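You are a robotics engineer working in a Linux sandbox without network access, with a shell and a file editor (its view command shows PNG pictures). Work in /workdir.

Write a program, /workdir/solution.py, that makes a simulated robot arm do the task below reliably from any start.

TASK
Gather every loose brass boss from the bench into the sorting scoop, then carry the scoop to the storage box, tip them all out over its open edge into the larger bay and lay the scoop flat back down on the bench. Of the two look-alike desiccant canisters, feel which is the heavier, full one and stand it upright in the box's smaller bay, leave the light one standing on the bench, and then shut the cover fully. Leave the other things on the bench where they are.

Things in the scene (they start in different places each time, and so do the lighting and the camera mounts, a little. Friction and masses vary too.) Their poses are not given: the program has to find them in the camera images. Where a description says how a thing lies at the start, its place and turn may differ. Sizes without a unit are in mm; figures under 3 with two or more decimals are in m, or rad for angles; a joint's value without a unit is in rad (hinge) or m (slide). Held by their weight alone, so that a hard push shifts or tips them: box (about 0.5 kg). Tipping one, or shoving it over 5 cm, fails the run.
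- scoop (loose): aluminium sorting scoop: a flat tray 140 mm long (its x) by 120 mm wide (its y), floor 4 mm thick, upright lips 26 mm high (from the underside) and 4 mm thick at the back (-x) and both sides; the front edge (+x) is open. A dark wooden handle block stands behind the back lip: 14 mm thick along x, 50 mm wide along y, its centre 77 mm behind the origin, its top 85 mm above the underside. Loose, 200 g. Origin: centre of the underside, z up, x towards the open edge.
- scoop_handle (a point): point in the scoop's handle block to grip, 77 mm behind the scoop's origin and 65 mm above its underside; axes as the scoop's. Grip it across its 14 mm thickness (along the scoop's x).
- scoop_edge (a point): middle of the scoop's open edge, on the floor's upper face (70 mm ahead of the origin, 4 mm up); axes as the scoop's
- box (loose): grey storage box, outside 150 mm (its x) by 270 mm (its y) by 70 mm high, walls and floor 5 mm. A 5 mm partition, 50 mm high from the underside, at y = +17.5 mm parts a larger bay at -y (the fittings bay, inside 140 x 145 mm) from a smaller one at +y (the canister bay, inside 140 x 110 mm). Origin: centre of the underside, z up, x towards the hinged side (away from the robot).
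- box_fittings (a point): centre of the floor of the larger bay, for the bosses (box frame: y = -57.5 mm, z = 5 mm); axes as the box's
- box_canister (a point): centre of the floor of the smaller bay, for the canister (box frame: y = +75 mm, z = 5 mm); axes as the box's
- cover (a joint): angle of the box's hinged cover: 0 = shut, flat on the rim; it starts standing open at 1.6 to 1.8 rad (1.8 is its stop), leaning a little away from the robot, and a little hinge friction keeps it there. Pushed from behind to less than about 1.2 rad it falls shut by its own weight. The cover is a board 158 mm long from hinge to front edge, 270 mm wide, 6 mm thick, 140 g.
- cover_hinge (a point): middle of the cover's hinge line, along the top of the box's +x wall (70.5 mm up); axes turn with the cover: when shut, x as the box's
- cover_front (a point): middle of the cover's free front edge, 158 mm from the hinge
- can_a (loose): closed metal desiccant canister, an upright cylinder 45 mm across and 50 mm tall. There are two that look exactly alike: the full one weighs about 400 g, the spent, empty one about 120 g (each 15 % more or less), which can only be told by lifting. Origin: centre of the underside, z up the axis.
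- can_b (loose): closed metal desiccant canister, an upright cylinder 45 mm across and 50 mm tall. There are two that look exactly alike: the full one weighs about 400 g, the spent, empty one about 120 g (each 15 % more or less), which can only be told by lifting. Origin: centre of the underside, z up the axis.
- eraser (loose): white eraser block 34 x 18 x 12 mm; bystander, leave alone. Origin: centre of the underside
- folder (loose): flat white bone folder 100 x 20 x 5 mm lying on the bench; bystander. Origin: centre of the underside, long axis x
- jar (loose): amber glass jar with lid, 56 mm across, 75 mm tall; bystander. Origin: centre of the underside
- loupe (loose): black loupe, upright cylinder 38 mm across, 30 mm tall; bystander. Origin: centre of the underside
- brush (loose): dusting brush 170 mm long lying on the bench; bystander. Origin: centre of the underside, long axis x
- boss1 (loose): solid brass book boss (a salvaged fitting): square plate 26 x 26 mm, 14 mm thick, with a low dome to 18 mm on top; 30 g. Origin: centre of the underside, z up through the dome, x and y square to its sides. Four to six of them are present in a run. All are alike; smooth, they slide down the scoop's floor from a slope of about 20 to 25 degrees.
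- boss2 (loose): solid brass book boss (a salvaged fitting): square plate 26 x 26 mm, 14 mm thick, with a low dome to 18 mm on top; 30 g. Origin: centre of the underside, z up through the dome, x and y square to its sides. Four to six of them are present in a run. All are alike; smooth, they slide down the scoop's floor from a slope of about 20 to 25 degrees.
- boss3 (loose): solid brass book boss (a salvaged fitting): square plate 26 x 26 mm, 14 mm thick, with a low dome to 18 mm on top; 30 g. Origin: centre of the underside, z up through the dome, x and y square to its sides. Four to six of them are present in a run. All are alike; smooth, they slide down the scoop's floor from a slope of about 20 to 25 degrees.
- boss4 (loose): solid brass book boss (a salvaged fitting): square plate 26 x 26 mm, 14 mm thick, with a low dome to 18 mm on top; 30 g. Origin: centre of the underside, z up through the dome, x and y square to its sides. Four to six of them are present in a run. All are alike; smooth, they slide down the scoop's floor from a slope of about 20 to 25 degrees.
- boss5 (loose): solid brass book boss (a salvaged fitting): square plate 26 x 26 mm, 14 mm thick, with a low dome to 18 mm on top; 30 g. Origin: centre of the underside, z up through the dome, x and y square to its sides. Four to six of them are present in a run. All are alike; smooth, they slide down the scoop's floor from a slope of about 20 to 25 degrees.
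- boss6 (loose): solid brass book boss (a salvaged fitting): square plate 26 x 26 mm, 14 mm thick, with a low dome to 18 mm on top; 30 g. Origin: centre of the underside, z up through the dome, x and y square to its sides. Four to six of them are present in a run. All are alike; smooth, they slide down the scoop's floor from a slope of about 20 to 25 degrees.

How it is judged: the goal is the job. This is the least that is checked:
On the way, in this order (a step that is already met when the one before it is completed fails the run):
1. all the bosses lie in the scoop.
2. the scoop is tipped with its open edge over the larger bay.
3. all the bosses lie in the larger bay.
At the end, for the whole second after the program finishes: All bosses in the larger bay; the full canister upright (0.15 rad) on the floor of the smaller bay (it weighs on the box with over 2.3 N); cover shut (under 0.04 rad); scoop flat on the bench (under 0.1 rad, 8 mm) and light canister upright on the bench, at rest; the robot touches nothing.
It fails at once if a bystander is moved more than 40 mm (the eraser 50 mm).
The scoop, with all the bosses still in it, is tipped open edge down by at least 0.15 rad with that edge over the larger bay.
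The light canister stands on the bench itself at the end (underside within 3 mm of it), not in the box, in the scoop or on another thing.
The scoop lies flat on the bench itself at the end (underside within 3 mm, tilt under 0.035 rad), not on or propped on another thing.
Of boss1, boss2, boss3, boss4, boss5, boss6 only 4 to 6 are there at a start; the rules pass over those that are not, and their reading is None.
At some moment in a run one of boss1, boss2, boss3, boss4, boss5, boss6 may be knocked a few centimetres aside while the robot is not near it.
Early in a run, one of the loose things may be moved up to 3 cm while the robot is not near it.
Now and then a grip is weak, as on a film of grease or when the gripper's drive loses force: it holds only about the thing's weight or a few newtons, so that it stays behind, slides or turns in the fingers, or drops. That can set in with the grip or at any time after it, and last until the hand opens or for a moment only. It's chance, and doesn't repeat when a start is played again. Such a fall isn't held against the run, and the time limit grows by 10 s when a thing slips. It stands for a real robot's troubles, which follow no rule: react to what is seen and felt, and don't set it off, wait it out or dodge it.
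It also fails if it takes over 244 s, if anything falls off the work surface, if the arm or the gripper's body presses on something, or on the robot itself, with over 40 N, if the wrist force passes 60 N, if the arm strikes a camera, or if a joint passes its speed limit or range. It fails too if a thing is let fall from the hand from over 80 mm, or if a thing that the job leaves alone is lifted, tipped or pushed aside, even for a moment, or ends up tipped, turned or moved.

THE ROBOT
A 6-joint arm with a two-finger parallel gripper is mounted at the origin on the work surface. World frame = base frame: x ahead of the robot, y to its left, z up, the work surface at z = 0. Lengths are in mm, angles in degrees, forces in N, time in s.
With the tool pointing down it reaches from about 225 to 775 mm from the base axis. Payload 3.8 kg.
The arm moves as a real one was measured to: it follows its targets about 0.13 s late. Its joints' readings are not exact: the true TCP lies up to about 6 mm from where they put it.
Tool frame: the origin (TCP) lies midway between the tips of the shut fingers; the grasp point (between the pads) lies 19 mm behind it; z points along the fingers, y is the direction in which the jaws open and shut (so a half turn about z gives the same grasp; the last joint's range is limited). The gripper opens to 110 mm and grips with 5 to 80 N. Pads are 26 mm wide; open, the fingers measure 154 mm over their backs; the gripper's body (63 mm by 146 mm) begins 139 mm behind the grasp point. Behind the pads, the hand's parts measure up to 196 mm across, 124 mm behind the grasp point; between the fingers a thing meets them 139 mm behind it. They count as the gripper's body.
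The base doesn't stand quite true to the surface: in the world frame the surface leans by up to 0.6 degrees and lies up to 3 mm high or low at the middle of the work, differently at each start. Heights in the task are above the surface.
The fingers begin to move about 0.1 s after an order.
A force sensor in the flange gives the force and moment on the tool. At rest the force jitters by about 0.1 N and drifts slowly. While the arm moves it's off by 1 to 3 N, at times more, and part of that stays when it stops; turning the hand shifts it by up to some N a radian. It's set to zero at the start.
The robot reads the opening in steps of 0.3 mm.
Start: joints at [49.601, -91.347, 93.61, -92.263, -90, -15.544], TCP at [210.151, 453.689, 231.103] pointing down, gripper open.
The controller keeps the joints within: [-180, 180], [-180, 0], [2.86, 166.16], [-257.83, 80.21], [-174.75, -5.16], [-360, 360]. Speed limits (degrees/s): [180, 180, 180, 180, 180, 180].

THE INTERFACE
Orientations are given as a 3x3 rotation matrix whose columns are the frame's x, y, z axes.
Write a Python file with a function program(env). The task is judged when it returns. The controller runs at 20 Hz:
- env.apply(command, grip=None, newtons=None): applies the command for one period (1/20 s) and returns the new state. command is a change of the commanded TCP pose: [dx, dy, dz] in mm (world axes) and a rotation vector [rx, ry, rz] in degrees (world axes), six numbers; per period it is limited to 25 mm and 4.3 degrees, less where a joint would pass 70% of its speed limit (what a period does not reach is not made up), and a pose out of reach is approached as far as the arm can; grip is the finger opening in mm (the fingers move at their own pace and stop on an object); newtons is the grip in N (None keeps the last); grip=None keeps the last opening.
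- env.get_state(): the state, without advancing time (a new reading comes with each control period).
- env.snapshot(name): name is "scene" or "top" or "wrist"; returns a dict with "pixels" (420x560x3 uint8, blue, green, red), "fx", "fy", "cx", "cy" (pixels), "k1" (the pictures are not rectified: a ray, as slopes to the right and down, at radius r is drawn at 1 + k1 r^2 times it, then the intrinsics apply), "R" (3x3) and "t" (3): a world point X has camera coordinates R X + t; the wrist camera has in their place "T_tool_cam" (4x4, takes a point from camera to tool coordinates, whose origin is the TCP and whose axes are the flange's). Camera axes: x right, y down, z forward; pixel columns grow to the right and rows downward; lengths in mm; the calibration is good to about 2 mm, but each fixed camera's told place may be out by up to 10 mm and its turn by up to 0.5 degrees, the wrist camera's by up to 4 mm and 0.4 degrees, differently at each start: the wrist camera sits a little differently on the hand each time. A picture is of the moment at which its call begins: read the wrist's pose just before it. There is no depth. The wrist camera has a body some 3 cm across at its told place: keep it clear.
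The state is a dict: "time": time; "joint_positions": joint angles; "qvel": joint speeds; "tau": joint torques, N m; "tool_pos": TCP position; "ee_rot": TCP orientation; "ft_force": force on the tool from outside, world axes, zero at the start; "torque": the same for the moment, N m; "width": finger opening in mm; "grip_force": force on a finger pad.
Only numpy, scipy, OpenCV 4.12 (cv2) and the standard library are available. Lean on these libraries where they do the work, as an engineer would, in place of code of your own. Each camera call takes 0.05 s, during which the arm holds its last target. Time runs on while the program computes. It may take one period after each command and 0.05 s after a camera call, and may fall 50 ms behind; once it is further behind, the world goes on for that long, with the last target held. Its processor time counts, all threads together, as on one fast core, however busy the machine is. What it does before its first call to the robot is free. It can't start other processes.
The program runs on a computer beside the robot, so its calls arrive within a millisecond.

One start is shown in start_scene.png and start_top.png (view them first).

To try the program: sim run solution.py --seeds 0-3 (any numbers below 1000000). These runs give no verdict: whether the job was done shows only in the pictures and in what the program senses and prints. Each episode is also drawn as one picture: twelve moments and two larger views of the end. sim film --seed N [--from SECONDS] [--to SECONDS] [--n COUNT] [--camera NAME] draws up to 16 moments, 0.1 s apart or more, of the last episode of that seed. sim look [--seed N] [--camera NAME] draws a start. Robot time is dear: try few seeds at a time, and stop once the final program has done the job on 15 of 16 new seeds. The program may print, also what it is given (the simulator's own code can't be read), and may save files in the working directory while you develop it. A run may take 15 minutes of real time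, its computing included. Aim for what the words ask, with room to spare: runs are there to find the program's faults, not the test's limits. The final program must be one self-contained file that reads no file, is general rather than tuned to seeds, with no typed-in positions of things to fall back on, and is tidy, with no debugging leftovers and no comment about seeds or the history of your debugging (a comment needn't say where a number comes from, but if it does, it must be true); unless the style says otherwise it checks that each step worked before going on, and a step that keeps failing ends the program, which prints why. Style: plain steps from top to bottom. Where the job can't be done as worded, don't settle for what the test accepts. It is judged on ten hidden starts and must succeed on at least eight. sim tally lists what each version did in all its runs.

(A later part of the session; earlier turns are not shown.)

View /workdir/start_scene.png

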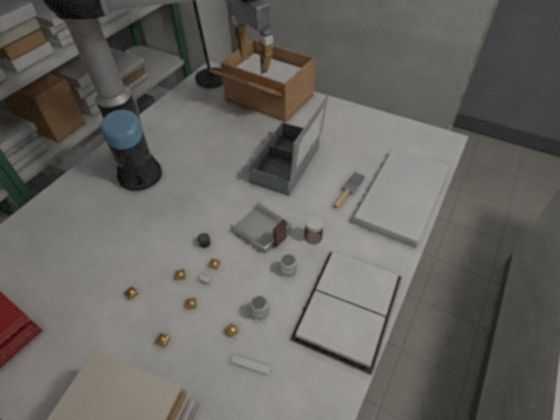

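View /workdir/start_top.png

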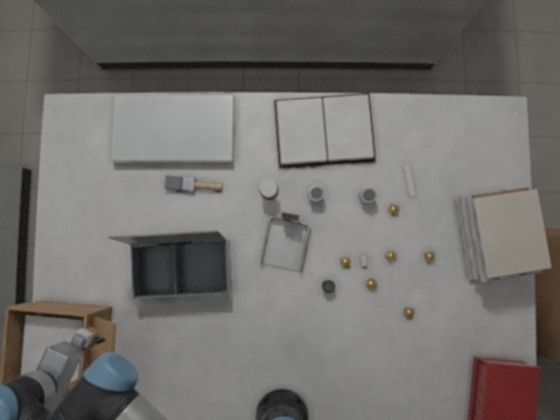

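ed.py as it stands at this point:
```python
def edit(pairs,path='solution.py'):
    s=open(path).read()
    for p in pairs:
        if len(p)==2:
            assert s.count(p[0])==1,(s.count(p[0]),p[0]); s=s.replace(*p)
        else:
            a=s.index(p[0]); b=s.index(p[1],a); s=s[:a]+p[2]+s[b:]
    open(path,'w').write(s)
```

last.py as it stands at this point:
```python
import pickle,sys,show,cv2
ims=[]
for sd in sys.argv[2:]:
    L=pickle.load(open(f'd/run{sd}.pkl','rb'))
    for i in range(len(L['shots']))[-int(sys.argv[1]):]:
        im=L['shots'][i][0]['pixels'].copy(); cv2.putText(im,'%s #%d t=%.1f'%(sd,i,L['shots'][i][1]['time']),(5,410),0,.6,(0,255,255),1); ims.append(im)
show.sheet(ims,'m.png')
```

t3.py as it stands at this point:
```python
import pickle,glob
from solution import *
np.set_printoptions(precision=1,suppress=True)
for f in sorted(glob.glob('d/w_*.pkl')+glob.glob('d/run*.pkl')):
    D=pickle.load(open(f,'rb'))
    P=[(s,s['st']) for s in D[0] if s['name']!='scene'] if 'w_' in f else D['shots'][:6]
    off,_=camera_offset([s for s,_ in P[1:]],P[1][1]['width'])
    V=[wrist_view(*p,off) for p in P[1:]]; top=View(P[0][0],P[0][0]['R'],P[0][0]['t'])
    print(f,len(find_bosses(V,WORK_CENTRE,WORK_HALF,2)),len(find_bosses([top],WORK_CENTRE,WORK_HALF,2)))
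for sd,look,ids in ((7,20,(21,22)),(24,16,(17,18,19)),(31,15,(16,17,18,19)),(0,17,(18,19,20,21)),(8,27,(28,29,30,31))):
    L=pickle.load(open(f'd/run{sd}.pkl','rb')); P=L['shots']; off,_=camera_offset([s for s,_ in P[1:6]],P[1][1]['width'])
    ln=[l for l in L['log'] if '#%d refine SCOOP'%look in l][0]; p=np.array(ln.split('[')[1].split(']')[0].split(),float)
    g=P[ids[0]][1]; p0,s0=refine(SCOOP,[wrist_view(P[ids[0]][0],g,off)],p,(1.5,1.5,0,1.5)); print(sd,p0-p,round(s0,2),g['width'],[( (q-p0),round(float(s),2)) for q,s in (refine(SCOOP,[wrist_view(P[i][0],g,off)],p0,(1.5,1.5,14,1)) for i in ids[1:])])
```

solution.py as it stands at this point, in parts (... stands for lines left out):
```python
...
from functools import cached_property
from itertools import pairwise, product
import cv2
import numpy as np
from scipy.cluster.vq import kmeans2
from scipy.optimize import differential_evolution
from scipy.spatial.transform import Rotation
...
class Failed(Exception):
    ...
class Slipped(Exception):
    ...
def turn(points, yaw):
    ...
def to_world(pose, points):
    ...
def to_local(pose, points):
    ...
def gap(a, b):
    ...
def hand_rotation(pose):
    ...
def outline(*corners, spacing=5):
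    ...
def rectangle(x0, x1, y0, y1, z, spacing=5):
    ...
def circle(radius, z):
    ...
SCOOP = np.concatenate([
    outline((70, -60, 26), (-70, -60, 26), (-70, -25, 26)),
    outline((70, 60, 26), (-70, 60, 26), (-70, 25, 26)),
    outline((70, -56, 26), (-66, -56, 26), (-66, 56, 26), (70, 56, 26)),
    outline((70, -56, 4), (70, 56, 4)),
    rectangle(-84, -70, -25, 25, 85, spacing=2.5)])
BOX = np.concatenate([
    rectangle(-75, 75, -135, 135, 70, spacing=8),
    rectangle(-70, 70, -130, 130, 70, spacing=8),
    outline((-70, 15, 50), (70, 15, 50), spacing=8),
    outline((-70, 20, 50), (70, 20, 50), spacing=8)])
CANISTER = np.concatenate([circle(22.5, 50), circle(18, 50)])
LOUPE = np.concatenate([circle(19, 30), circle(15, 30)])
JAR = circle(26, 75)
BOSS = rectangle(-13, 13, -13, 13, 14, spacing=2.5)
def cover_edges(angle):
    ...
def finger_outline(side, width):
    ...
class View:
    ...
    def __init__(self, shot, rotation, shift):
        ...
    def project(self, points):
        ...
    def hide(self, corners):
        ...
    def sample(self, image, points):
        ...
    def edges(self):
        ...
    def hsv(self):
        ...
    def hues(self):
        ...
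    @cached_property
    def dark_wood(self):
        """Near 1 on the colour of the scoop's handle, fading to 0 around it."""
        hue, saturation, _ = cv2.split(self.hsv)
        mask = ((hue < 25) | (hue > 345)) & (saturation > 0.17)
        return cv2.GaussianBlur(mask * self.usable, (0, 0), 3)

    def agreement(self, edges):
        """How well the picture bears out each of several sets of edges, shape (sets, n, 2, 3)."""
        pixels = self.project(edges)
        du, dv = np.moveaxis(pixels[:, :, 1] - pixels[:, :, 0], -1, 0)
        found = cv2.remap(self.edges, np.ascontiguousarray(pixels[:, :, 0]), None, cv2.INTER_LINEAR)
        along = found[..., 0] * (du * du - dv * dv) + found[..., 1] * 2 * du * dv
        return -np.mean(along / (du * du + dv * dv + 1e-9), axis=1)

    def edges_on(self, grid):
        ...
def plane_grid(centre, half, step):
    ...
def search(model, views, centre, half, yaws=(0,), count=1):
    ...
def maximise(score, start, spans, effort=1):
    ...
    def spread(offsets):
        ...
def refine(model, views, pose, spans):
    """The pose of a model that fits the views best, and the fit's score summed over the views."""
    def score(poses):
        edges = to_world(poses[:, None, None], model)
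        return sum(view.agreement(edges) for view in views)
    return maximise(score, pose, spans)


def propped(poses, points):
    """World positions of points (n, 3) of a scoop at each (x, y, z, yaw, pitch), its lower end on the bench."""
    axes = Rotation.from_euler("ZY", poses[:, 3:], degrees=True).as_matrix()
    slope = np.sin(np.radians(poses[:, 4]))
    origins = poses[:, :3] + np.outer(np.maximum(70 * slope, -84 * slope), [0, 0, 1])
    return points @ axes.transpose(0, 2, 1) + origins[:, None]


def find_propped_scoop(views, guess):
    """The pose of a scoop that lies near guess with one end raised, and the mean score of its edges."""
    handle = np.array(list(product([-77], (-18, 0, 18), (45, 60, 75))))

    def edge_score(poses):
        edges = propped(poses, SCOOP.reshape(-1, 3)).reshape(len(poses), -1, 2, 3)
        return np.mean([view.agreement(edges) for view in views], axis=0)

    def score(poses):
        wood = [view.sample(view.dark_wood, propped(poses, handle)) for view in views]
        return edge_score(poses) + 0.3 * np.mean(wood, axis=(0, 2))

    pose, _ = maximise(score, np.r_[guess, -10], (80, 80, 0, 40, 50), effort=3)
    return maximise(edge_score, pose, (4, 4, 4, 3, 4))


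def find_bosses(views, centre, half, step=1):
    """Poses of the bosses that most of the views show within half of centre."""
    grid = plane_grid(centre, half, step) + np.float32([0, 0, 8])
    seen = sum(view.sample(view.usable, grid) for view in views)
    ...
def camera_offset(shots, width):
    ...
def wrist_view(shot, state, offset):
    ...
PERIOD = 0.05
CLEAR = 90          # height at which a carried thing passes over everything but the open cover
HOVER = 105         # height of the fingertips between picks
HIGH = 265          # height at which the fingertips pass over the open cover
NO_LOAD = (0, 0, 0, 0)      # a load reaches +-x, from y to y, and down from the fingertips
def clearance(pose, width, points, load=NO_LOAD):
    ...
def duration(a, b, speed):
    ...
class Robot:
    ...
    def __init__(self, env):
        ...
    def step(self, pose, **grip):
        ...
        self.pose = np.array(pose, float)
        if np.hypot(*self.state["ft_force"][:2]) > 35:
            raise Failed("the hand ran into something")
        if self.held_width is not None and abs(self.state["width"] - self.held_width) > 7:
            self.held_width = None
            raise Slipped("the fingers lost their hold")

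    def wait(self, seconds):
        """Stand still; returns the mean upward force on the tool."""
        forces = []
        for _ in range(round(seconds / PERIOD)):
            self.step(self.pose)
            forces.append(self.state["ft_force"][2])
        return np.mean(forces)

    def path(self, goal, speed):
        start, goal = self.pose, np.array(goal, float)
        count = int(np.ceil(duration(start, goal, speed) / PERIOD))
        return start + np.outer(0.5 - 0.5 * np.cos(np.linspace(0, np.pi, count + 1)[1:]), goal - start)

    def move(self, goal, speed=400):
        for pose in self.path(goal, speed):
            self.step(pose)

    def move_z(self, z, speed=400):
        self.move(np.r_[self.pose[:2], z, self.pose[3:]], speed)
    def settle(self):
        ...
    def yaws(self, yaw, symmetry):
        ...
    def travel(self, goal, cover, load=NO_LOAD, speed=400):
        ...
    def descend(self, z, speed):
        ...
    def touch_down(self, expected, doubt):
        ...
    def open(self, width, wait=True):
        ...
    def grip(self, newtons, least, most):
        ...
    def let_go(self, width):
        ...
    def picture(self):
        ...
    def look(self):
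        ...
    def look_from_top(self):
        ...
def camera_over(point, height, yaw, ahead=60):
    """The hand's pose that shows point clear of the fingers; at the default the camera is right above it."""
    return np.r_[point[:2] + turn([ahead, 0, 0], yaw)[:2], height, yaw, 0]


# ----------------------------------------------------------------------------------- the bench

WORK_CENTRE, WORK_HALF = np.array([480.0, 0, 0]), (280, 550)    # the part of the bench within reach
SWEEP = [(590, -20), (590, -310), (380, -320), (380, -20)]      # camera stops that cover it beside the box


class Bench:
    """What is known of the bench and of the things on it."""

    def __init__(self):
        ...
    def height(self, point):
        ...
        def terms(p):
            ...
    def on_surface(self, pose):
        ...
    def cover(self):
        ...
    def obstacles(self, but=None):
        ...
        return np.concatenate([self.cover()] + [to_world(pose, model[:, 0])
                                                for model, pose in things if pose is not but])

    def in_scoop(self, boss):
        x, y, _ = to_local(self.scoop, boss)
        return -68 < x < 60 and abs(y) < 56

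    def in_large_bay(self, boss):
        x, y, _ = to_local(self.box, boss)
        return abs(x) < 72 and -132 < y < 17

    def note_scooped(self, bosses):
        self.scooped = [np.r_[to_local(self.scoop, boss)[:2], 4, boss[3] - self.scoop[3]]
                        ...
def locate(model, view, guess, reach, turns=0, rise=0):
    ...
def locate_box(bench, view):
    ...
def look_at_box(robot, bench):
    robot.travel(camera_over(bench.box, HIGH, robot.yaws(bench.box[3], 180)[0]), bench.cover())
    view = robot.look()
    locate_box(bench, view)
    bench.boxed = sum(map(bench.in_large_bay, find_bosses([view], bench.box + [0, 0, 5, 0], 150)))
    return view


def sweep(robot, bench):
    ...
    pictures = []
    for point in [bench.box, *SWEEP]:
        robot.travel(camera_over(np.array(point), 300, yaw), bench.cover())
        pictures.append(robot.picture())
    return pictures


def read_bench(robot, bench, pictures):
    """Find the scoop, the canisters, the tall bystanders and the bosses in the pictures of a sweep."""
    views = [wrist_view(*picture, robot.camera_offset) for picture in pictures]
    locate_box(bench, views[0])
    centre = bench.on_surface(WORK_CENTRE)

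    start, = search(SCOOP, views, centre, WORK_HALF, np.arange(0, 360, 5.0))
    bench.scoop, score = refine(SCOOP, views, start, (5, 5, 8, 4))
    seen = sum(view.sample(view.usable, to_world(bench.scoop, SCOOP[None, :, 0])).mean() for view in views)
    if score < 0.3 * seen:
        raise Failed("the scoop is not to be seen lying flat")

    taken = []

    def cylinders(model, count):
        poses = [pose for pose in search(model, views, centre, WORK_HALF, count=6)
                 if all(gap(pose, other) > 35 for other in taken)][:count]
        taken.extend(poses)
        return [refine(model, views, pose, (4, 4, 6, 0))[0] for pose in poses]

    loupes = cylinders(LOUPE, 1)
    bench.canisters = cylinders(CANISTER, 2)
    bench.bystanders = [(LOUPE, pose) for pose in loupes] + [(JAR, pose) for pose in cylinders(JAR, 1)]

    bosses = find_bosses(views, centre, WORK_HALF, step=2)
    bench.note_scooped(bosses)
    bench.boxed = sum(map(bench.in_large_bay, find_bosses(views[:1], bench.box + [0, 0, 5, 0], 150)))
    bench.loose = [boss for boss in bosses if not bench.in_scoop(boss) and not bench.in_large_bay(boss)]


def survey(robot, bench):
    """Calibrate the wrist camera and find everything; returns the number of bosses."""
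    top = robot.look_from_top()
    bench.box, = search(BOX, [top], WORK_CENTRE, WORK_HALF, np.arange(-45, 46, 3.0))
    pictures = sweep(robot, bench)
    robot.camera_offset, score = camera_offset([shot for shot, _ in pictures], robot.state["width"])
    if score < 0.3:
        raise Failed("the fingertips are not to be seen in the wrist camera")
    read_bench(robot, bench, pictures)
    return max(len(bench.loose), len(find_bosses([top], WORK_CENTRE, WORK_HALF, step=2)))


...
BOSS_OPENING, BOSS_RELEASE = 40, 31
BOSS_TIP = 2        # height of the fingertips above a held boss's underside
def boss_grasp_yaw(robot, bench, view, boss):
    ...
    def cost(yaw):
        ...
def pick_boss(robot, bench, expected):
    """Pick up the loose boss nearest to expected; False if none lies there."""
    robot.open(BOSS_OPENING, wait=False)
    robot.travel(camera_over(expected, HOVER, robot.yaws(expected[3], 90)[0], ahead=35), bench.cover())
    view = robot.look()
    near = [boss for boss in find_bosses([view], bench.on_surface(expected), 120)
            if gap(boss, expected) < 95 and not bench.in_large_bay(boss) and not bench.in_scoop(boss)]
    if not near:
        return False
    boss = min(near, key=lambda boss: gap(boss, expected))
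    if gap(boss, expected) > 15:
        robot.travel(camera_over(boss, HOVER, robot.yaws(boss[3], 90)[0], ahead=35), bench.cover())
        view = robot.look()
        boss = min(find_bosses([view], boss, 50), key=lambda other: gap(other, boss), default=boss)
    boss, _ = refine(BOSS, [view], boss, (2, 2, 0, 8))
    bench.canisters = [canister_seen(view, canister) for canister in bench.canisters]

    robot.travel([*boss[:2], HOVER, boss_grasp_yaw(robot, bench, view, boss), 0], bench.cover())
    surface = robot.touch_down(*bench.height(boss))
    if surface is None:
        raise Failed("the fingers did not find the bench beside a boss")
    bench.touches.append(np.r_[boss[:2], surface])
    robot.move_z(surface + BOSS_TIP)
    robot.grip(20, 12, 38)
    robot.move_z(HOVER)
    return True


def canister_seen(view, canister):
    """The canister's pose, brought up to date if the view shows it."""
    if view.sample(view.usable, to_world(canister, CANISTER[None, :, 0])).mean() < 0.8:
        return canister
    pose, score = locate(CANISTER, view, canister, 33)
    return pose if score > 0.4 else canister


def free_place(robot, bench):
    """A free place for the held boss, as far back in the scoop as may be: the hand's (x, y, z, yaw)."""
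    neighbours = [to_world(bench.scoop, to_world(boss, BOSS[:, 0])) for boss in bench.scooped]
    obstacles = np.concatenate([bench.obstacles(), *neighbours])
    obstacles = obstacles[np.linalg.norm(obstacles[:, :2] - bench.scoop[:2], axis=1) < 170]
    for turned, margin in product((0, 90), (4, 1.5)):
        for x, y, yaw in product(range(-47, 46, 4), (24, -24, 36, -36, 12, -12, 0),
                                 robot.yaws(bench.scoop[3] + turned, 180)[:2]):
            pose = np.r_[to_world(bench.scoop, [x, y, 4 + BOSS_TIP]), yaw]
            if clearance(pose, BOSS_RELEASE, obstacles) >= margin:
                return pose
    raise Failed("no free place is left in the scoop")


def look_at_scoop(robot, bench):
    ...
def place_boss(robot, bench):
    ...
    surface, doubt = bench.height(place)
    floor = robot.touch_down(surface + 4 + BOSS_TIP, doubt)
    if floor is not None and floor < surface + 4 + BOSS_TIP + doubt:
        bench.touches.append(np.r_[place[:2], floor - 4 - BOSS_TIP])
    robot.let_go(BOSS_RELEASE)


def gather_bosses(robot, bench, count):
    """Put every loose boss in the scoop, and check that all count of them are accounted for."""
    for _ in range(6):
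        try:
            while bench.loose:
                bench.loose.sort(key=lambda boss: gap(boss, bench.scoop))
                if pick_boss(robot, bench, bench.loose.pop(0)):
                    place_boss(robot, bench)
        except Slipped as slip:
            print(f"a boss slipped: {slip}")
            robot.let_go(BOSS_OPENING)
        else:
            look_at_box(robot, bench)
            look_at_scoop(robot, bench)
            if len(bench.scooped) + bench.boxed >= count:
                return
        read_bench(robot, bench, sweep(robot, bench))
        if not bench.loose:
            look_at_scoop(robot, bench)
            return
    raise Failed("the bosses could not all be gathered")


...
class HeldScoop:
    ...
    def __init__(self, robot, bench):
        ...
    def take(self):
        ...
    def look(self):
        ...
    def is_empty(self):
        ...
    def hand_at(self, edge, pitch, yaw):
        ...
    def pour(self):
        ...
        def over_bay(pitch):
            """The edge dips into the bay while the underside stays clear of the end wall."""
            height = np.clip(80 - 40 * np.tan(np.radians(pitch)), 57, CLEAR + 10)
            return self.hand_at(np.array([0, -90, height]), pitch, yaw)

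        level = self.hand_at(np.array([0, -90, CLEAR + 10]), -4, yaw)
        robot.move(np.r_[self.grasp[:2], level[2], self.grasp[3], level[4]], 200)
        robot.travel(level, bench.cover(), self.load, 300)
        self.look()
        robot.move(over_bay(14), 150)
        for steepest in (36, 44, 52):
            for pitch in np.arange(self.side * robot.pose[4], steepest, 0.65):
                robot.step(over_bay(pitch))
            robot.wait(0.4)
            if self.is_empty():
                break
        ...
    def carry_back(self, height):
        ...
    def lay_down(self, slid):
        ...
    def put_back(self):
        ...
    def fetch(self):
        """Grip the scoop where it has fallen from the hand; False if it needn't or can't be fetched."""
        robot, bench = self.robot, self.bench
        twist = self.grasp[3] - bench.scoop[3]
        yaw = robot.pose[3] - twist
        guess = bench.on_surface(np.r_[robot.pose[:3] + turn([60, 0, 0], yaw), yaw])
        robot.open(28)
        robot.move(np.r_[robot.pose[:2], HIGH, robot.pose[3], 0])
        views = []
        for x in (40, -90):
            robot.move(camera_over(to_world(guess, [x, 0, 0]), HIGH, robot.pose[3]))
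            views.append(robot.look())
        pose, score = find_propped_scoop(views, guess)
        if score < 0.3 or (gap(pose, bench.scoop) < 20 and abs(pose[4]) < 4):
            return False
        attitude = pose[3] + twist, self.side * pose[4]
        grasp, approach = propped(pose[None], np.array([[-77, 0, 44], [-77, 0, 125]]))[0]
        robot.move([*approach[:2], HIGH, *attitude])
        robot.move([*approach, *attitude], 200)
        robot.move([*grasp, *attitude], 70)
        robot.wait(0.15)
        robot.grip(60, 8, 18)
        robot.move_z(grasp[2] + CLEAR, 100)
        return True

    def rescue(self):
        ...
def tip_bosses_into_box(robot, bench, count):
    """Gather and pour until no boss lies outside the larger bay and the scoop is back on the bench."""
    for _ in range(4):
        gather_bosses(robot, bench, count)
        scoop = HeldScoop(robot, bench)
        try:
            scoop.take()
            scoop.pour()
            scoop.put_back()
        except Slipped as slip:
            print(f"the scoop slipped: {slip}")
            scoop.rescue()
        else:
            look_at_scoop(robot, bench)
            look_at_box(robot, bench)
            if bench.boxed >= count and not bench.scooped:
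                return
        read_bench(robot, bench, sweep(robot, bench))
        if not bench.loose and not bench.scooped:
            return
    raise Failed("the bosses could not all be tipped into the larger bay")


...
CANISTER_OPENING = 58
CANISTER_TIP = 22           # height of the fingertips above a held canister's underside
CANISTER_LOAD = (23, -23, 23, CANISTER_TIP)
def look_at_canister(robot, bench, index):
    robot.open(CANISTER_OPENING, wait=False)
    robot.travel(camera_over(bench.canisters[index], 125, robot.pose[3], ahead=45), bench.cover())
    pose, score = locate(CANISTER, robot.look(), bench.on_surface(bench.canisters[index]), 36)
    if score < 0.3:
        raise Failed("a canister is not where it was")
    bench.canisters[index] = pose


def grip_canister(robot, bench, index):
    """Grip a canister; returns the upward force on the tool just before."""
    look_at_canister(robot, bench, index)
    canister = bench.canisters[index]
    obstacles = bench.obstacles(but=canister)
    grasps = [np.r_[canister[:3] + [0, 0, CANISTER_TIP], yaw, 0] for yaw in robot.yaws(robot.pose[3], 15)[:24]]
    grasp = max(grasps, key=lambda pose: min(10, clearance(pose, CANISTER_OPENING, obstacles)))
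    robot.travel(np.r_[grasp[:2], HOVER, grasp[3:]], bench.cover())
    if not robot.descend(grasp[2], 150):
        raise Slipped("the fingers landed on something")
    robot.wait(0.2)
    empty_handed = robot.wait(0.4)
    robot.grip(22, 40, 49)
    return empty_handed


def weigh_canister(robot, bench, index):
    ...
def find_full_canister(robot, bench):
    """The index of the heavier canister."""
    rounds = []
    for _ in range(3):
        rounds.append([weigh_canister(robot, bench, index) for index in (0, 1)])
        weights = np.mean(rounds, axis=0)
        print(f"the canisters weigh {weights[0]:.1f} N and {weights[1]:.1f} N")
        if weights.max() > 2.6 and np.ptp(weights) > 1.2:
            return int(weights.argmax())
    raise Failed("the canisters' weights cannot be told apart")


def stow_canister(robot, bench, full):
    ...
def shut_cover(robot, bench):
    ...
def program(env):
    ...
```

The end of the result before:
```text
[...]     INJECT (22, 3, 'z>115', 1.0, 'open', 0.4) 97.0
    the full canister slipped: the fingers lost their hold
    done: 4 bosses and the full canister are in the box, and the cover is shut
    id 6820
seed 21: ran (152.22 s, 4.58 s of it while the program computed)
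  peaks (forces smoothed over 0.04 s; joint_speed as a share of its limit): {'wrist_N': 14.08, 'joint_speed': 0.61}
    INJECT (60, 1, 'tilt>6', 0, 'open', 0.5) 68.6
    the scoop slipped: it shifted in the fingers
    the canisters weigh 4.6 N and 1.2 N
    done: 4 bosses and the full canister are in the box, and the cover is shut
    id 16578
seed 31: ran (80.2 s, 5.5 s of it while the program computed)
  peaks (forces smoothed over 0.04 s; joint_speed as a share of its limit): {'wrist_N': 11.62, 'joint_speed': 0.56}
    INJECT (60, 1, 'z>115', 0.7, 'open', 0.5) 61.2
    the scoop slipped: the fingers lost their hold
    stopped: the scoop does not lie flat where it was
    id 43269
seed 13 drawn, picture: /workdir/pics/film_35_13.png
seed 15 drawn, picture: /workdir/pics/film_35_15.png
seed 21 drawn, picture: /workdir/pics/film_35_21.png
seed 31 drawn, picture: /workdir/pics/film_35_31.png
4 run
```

```bash
cd /workdir; for s in 21 31; do echo == $s; grep -A32 -m1 " take " d/run$s.txt | grep -v -E "LOUPE|JAR|CANIS"| cut -c1-170; done; grep -h weigh_can d/run{13,15,21}.txt; python3 - <<'E'
import pickle,show,cv2,numpy as np
ims=[]
for sd,n in ((31,(-9,-8,-7,-4,-2,-1)),(21,(-2,)),(13,(-2,)),(15,(-2,))):
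    L=pickle.load(open(f'd/run{sd}.pkl','rb'))
    for i in n:
        im=L['shots'][i][0]['pixels'].copy(); cv2.putText(im,'%s #%d t=%.1f'%(sd,i,L['shots'][i][1]['time']),(5,410),0,.6,(0,255,255),1); ims.append(im)
show.sheet(ims,'m.png')
for sd in (13,15,21):
    S=pickle.load(open(f'd/run{sd}.pkl','rb'))['states']
    for i,(k,s) in enumerate(S):
        if k.get('newtons')==22:
            j=next(j for j in range(i,len(S)) if S[j][0].get('grip',0)>0)
            if j-i>90: continue
            m=lambda a,b:np.mean([[x[1]['ft_force'][2],x[1]['tau'][3]/.0997] for x in S[a:b]],0)
            print(sd,(m(i-8,i)-m(i+32,i+39)).round(2),(m(j+3,j+5)-m(i+32,i+39)).round(2))
E
```

View /workdir/m.png

```text
== 21
60.2-64.0 #16 take  -> None
64.6-64.6 #17 refine SCOOP  -> ([575.2  75.2   1.7 349.5],0.28)
64.3-64.6 #17 look  -> .
68.2-68.2 #18 refine SCOOP  -> ([576.2  74.9  -0.4 349.5],0.28)
67.9-68.2 #18 look  -> .
71.0-71.0 #19 refine SCOOP  -> ([577.4  74.2  -4.3 349.1],0.28)
70.7-71.0 #19 look  -> .
70.7-71.0 #19 is_empty  -> .
64.0-71.9 #19 pour  -> None
75.0-75.0 #20 refine SCOOP  -> ([574.4  75.2 -13.8 348.8],0.20)
74.8-75.0 look !! Slipped('it shifted in the fingers')
71.9-75.0 put_back !! Slipped('it shifted in the fingers')
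75.6-78.8 #20 touch_down (57.14,27.00) -> 58.02
75.6-79.5 #20 lay_down  -> None
75.0-79.5 #20 rescue  -> None
87.7-87.7 #25 refine BOX  -> ([405.3 355.4   2.5  -3.9],0.60)
87.7-87.7 #25 refine SCOOP  -> ([575.4  71.   -1.2 349.2],1.07)
87.7-87.7 #25 find_bosses  -> ([407.  376.3   1.3   7.6],[378.9 320.8   1.3  76. ],[387.4 346.2   1.3  71.6],[378.  299.    1.3  90. ],[417.8 335.5   1.3  21.8])
87.7-87.7 #25 find_bosses  -> ([408.  351.7   7.5  61.9],[378.8 303.4   7.5  90. ],[383.8 333.2   7.5  68.2],[422.  328.3   7.5  21.8])
87.7-87.7 #25 read_bench  -> None
91.7-91.7 #26 find_bosses  -> ()
87.7-91.7 #26 pick_boss  -> False
92.9-92.9 #27 refine BOX  -> ([405.1 355.6   2.6  -4.1],0.65)
92.9-92.9 #27 find_bosses  -> ([408.2 352.2   7.6  65.2],[421.4 328.    7.6  26.6],[379.1 303.6   7.6   0. ],[383.4 334.1   7.6  70.3])
95.2-95.2 #28 refine SCOOP  -> ([576.   72.3   0.2 349.5],0.56)
95.2-95.2 #28 find_bosses  -> ()
87.7-95.2 #28 gather_bosses  -> None
98.3-98.8 #28 grip (60,8,18) -> None
99.0-99.0 #29 refine SCOOP  -> ([575.   70.8   0.2 349.8],0.27)
== 31
55.4-59.2 #16 take  -> None
59.8-59.8 #17 refine SCOOP  -> ([ 590.1 -118.    -1.4  220.2],0.28)
59.6-59.8 #17 look  -> .
59.2-62.0 pour !! Slipped('the fingers lost their hold')
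65.6-65.6 #19 find_propped_scoop  -> ([548.6 -73.    0.5 186.2   3.1],0.16)
62.5-65.6 #19 fetch  -> False
62.0-65.6 #19 rescue  -> None
73.5-73.5 #24 refine BOX  -> ([508.  230.3   2.8  -4.6],0.56)
73.5-73.5 #24 refine SCOOP  -> ([538.7 -78.7   7.1 197.4],1.00)
73.5-73.5 #24 find_bosses  -> ([590.  -80.   -0.1  26.6],[ 601.  -107.    -0.1   26.6],[ 553.1 -121.5   -0.1   76. ],[564.3 -91.8  -0.1  76. ])
73.5-73.5 #24 find_bosses  -> ()
73.5-73.5 #24 read_bench  -> None
77.0-77.0 #25 refine BOX  -> ([507.2 230.8   1.2  -4.9],0.60)
77.0-77.0 #25 find_bosses  -> ()
78.8-78.8 #26 refine SCOOP  -> ([535.7 -82.1   0.1 198.3],0.21)
73.5-78.8 gather_bosses !! Failed('the scoop does not lie flat where it was')
7.7-78.8 tip_bosses_into_box !! Failed('the scoop does not lie flat where it was')
113.2-121.7 #33 weigh_canister  -> 5.13
121.7-129.5 #34 weigh_canister  -> 2.36
74.7-84.1 #24 weigh_canister  -> 5.14
84.1-91.2 #25 weigh_canister  -> 1.94
117.4-126.6 #36 weigh_canister  -> 4.60
126.6-133.3 #37 weigh_canister  -> 1.16
13 [5.06 4.6 ] [4.44 4.62]
13 [1.95 1.45] [1.91 1.56]
13 [2.38 1.4 ] [2.09 1.28]
15 [5.12 4.55] [4.97 4.6 ]
15 [1.92 1.41] [1.65 1.42]
15 [4.75 4.06] [4.21 4.64]
15 [-1.02 -0.31] [-0.38 -0.46]
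21 [4.54 4.21] [4.37 4.07]
21 [1.1  1.19] [0.82 1.11]
```

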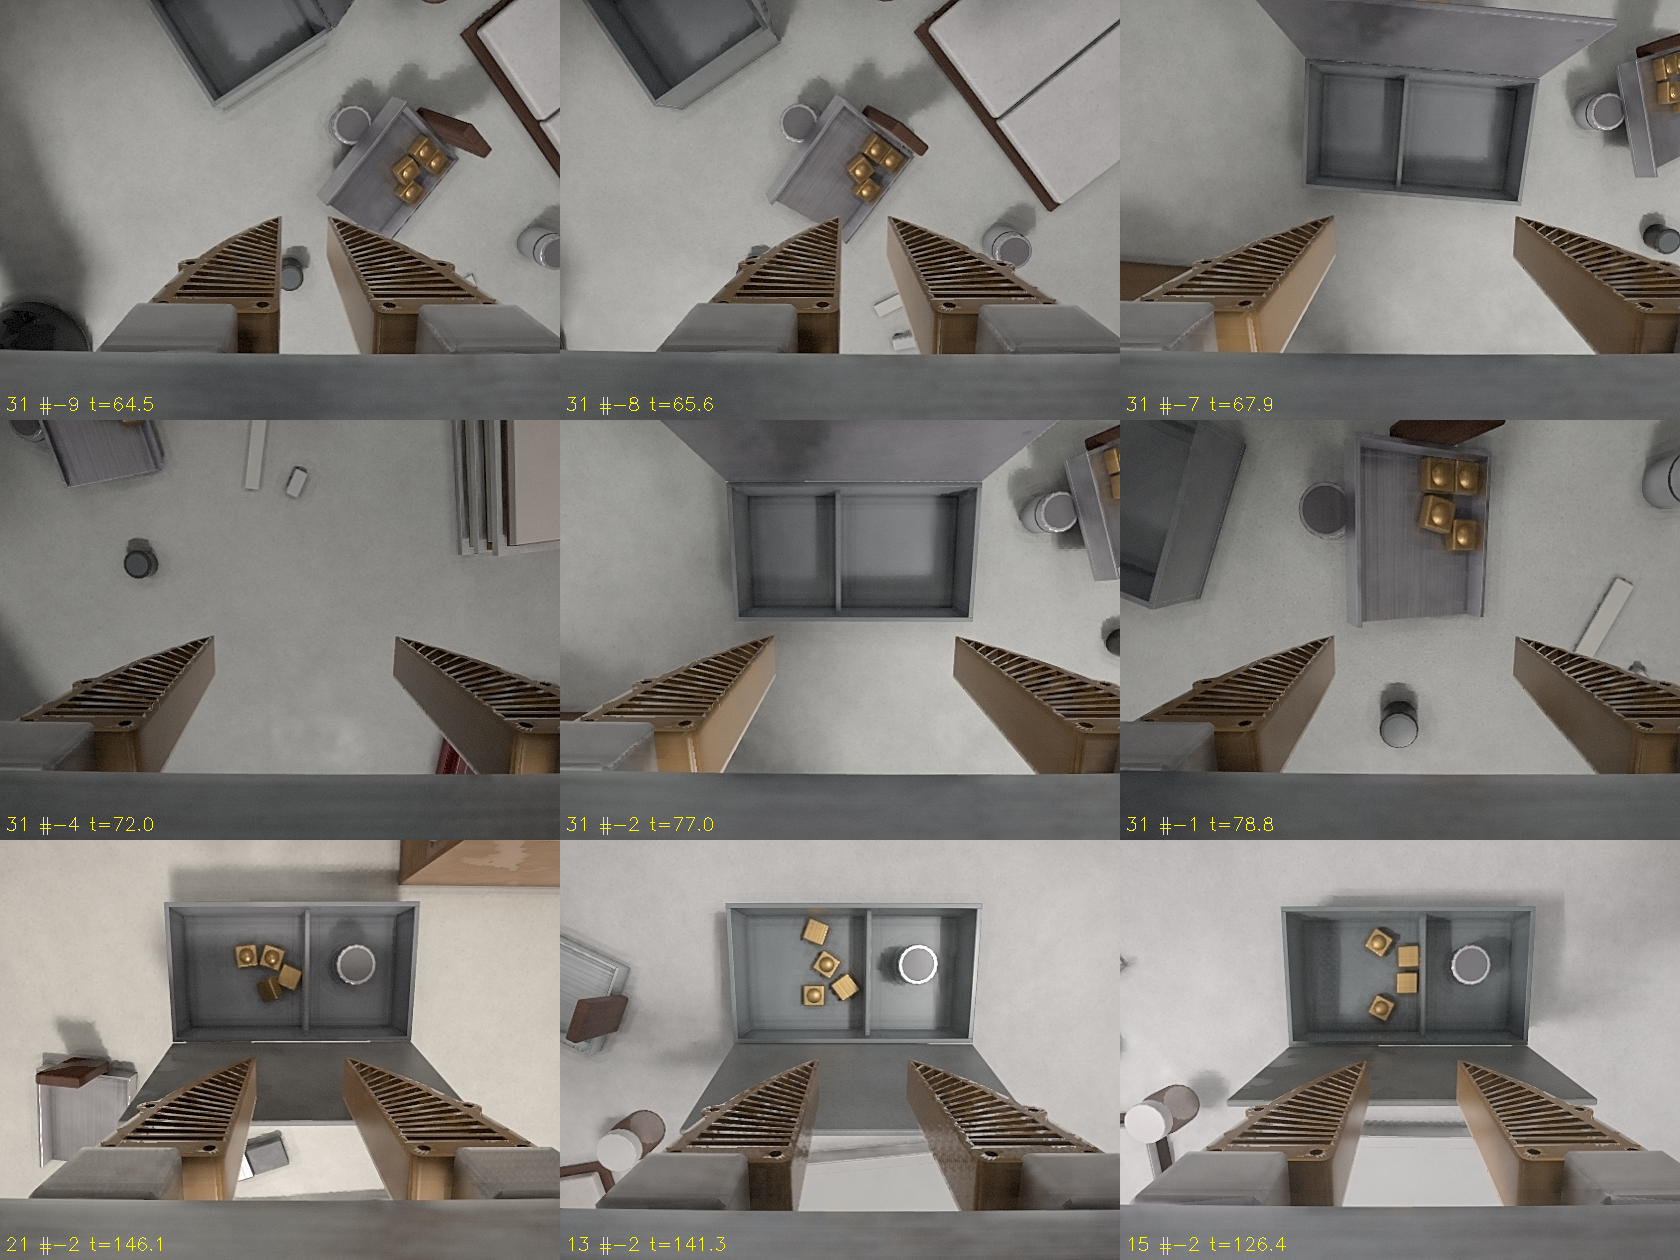

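```bash
cd /workdir; python3 - <<'E'
from ed import edit
edit([
('def propped(','def find_propped','''def propped(poses, points):
    """World positions of points (n, 3) of a scoop at each (x, y, z, yaw, pitch, roll), one corner on the bench."""
    axes = Rotation.from_euler("ZYX", poses[:, 3:], degrees=True).as_matrix()
    corners = np.array([(70, -60, 0), (70, 60, 0), (-70, -60, 0), (-70, 60, 0), (-84, -25, 0), (-84, 25, 0)])
    origins = poses[:, :3] - np.outer((axes[:, 2] @ corners.T).min(axis=1), [0, 0, 1])
    return points @ axes.transpose(0, 2, 1) + origins[:, None]


'''),
("lies near guess with one end raised","lies near guess, flat or propped"),
('''    pose, _ = maximise(score, np.r_[guess, -10], (80, 80, 0, 40, 50), effort=3)
    return maximise(edge_score, pose, (4, 4, 4, 3, 4))
''','''    fits = []
    for pitch, roll in ((50, 0), (30, 40)):
        pose, _ = maximise(score, np.r_[guess, -10, 0], (80, 80, 0, 40, pitch, roll), effort=4)
        fits.append(maximise(edge_score, pose, (4, 4, 4, 3, 4, 5), effort=2))
    return max(fits, key=lambda fit: fit[1])
'''),
("abs(pose[4]) < 4):","abs(pose[4:]).max() < 4):"),
('''    def agreement(''','''    def share_seen(self, model, pose):
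        return self.sample(self.usable, to_world(pose, model[None, :, 0])).mean()

    def agreement('''),
('''    seen = sum(view.sample(view.usable, to_world(bench.scoop, SCOOP[None, :, 0])).mean() for view in views)
    if score < 0.3 * seen:''','''    if score < 0.3 * sum(view.share_seen(SCOOP, bench.scoop) for view in views):'''),
('''    taken = []
''','''def survey(''','''    loupes = find_cylinders(LOUPE, 1, views, centre, [])
    bench.canisters = find_cylinders(CANISTER, 2, views, centre, loupes)
    jars = find_cylinders(JAR, 1, views, centre, loupes + bench.canisters)
    bench.bystanders = [(LOUPE, pose) for pose in loupes] + [(JAR, pose) for pose in jars]

    bosses = [boss for boss in find_bosses(views, centre, WORK_HALF, step=2) if not bench.in_box(boss)]
    bosses += filter(bench.in_box, find_bosses(views[:1], bench.box + [0, 0, 5, 0], 170))
    bench.note_scooped(bosses)
    bench.boxed = sum(map(bench.in_large_bay, bosses))
    bench.loose = [boss for boss in bosses if not bench.in_scoop(boss) and not bench.in_large_bay(boss)]


def update_cylinders(bench, view):
    """Bring up to date the canisters and tall bystanders that the view shows."""
    for model, pose in bench.bystanders + [(CANISTER, pose) for pose in bench.canisters]:
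        if view.share_seen(model, pose) > 0.8:
            found, score = locate(model, view, pose, 33)
            if score > 0.42:
                pose[:] = found


'''),
('def read_bench(','''def find_cylinders(model, count, views, centre, taken):
    """Up to count poses that fit the model well and are not taken by another thing."""
    fits = []
    for start in search(model, views, centre, WORK_HALF, count=count + 3):
        if all(gap(start, other) > 35 for other in taken):
            pose, score = refine(model, views, start, (4, 4, 6, 0))
            fits.append((score / (0.5 + sum(view.share_seen(model, pose) for view in views)), pose))
    fits.sort(key=lambda fit: -fit[0])
    return [pose for score, pose in fits[:count] if score > 0.26]


def read_bench('''),
('''    def in_large_bay''','''    def in_box(self, boss):
        x, y, _ = to_local(self.box, boss)
        return abs(x) < 80 and abs(y) < 140

    def in_large_bay'''),
('def canister_seen','def free_place',''),
("    bench.canisters = [canister_seen(view, canister) for canister in bench.canisters]\n","    update_cylinders(bench, view)\n"),
('''    pose, score = locate(CANISTER, robot.look(), bench''','''    view = robot.look()
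    update_cylinders(bench, view)
    pose, score = locate(CANISTER, view, bench'''),
("(590, -20), (590, -310), (380, -320), (380, -20)","(605, -20), (605, -310), (385, -320), (385, -20)"),
('''    def wait(self''','''    def path(''','''    def wait(self, seconds):
        for _ in range(round(seconds / PERIOD)):
            self.step(self.pose)

    def load(self):
        """The downward pull on the tool at rest, plus an offset: the mean of force sensor and wrist torque."""
        self.wait(0.3)
        readings = []
        for _ in range(8):
            self.step(self.pose)
            readings += [-self.state["ft_force"][2], -self.state["tau"][3] / WRIST_LEVER]
        return np.mean(readings)

'''),
("NO_LOAD =","WRIST_LEVER = 0.1   # m from the fourth joint's axis to the tool's, when the tool points down\nNO_LOAD ="),
('''    robot.wait(0.2)
    empty_handed = robot.wait(0.4)
''','''    empty_handed = robot.load()
'''),
("returns the upward force on the tool just before","returns the reading of the load just before"),
('''            robot.wait(0.4)
            weight = empty_handed - robot.wait(0.4)
''','''            weight = robot.load() - empty_handed
'''),
('''        gather_bosses(robot, bench, count)
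        scoop =''','''        gather_bosses(robot, bench, count)
        if not bench.scooped:
            break
        scoop ='''),
('''            if bench.boxed >= count and not bench.scooped:
                return
        read_bench(robot, bench, sweep(robot, bench))
        if not bench.loose and not bench.scooped:
            return
    raise Failed("the bosses could not all be tipped into the larger bay")
''','''            if bench.boxed >= count and not bench.scooped:
                break
        read_bench(robot, bench, sweep(robot, bench))
    if bench.loose or bench.scooped or not bench.boxed:
        raise Failed("the bosses could not all be tipped into the larger bay")
    if bench.boxed < count:
        print(f"{bench.boxed} of {count} bosses can be told apart in the larger bay, and none is seen elsewhere")
'''),
('''        read_bench(robot, bench, sweep(robot, bench))
        full =''','''        read_bench(robot, bench, sweep(robot, bench))
        if len(bench.canisters) < 2:
            raise Failed("the full canister is not to be seen standing upright")
        full ='''),
('''    read_bench(robot, bench, pictures)
''','''    read_bench(robot, bench, pictures)
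    if len(bench.canisters) < 2:
        raise Failed("the two canisters are not to be seen")
'''),
('''    rounds = []
''','''    if len(bench.canisters) < 2:
        raise Failed("the two canisters are not to be seen standing upright")
    rounds = []
'''),
('''    read_bench(robot, bench, pictures)
    if len(bench.canisters) < 2:
        raise Failed("the two canisters are not to be seen")
''','''    read_bench(robot, bench, pictures)
'''),
])
E
cat > t5.py <<'E'
import pickle,glob,time,solution
from solution import *
np.set_printoptions(precision=1,suppress=True)
for f in sorted(glob.glob('d/w_*.pkl')+glob.glob('d/run*.pkl')):
    D=pickle.load(open(f,'rb'))
    P=[(s,s['st']) for s in D[0] if s['name']!='scene'] if 'w_' in f else D['shots'][:6]
    off,_=camera_offset([s for s,_ in P[1:]],P[1][1]['width']); V=[wrist_view(*p,off) for p in P[1:]]
    out=[];tk=[]
    for m,c in ((LOUPE,1),(CANISTER,2),(JAR,1)):
        fits=[]
        for st in search(m,V,WORK_CENTRE,WORK_HALF,count=c+3):
            if all(gap(st,o)>35 for o in tk):
                p,s=refine(m,V,st,(4,4,6,0)); fits.append((round(float(s/(.5+sum(v.share_seen(m,p) for v in V))),2),p))
        fits.sort(key=lambda f:-f[0]); tk+=[p for s,p in fits[:c]]; out.append([s for s,p in fits[:c+1]])
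    print(f,out,tk[-1][:2])
L=pickle.load(open('d/run31.pkl','rb')); P=L['shots']; off,_=camera_offset([s for s,_ in P[1:6]],P[1][1]['width'])
V=[wrist_view(*P[i],off) for i in (18,19)]
for g in ([560,-70,0,190],[520,-50,0,170],[580,-100,0,215]):
    t=time.process_time(); print(find_propped_scoop(V,np.array(g,float)),time.process_time()-t)
E
python3 t5.py
```

```text
d/run0.pkl [[0.57, 0.29], [0.52, 0.47, 0.16], [0.39, 0.14]] [681.5  15.2]
d/run11.pkl [[0.56, 0.28], [0.44, 0.43, 0.19], [0.37, 0.2]] [680.3  11.6]
d/run13.pkl [[0.49, 0.3], [0.5, 0.39, 0.21], [0.31, 0.28]] [662.9  65.5]
d/run15.pkl [[0.53, 0.32], [0.45, 0.45, 0.2], [0.28, 0.18]] [695.3  31.4]
d/run21.pkl [[0.59, 0.31], [0.42, 0.41, 0.19], [0.38, 0.22]] [720.9  52.9]
d/run24.pkl [[0.56, 0.34], [0.46, 0.43, 0.26], [0.35, 0.27]] [698.2  36.7]
d/run31.pkl [[0.5, 0.28], [0.43, 0.37, 0.2], [0.32]] [705.   65.1]
d/run7.pkl [[0.6, 0.27], [0.45, 0.37, 0.17], [0.21, 0.17]] [514.9 430.5]
d/run8.pkl [[0.55, 0.29], [0.42, 0.38, 0.18], [0.32, 0.22]] [685.3  40.6]
d/w_0.pkl [[0.58, 0.33], [0.49, 0.46, 0.17], [0.39, 0.15]] [680.3  14. ]
d/w_10.pkl [[0.59, 0.29], [0.4, 0.4, 0.2], [0.39, 0.2]] [669.5  36.9]
d/w_12.pkl [[0.58, 0.33], [0.5, 0.47, 0.17], [0.37, 0.16]] [695.6  56.9]
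d/w_13.pkl [[0.52, 0.29], [0.48, 0.41, 0.22], [0.3, 0.28]] [659.3  63.6]
d/w_15.pkl [[0.53, 0.35], [0.48, 0.45, 0.2], [0.3, 0.18]] [695.5  28.9]
d/w_18.pkl [[0.55, 0.27], [0.38, 0.35, 0.19], [0.15, 0.14]] [662.9 234. ]
d/w_21.pkl [[0.59, 0.29], [0.43, 0.4, 0.18], [0.35, 0.2]] [717.1  50.7]
d/w_24.pkl [[0.58, 0.31], [0.44, 0.43, 0.25], [0.35, 0.23]] [700.3  37.7]
d/w_26.pkl [[0.57, 0.28], [0.4, 0.34, 0.23], [0.34, 0.16]] [685.   43.7]
d/w_28.pkl [[0.55, 0.28], [0.47, 0.43, 0.19], [0.36, 0.19]] [560.5 167.5]
(array([539.6, -74.9,   0.6, 197.2,   0.2, -25.2]), np.float64(0.4654945135116577)) 1.7358041560000004
(array([539.6, -75. ,   0.4, 197.2,   0.3, -25.1]), np.float64(0.46557098627090454)) 1.732267062
(array([539.6, -75. ,   0.2, 197.2,   0.2, -25.2]), np.float64(0.4656248688697815)) 1.839870144999999
```

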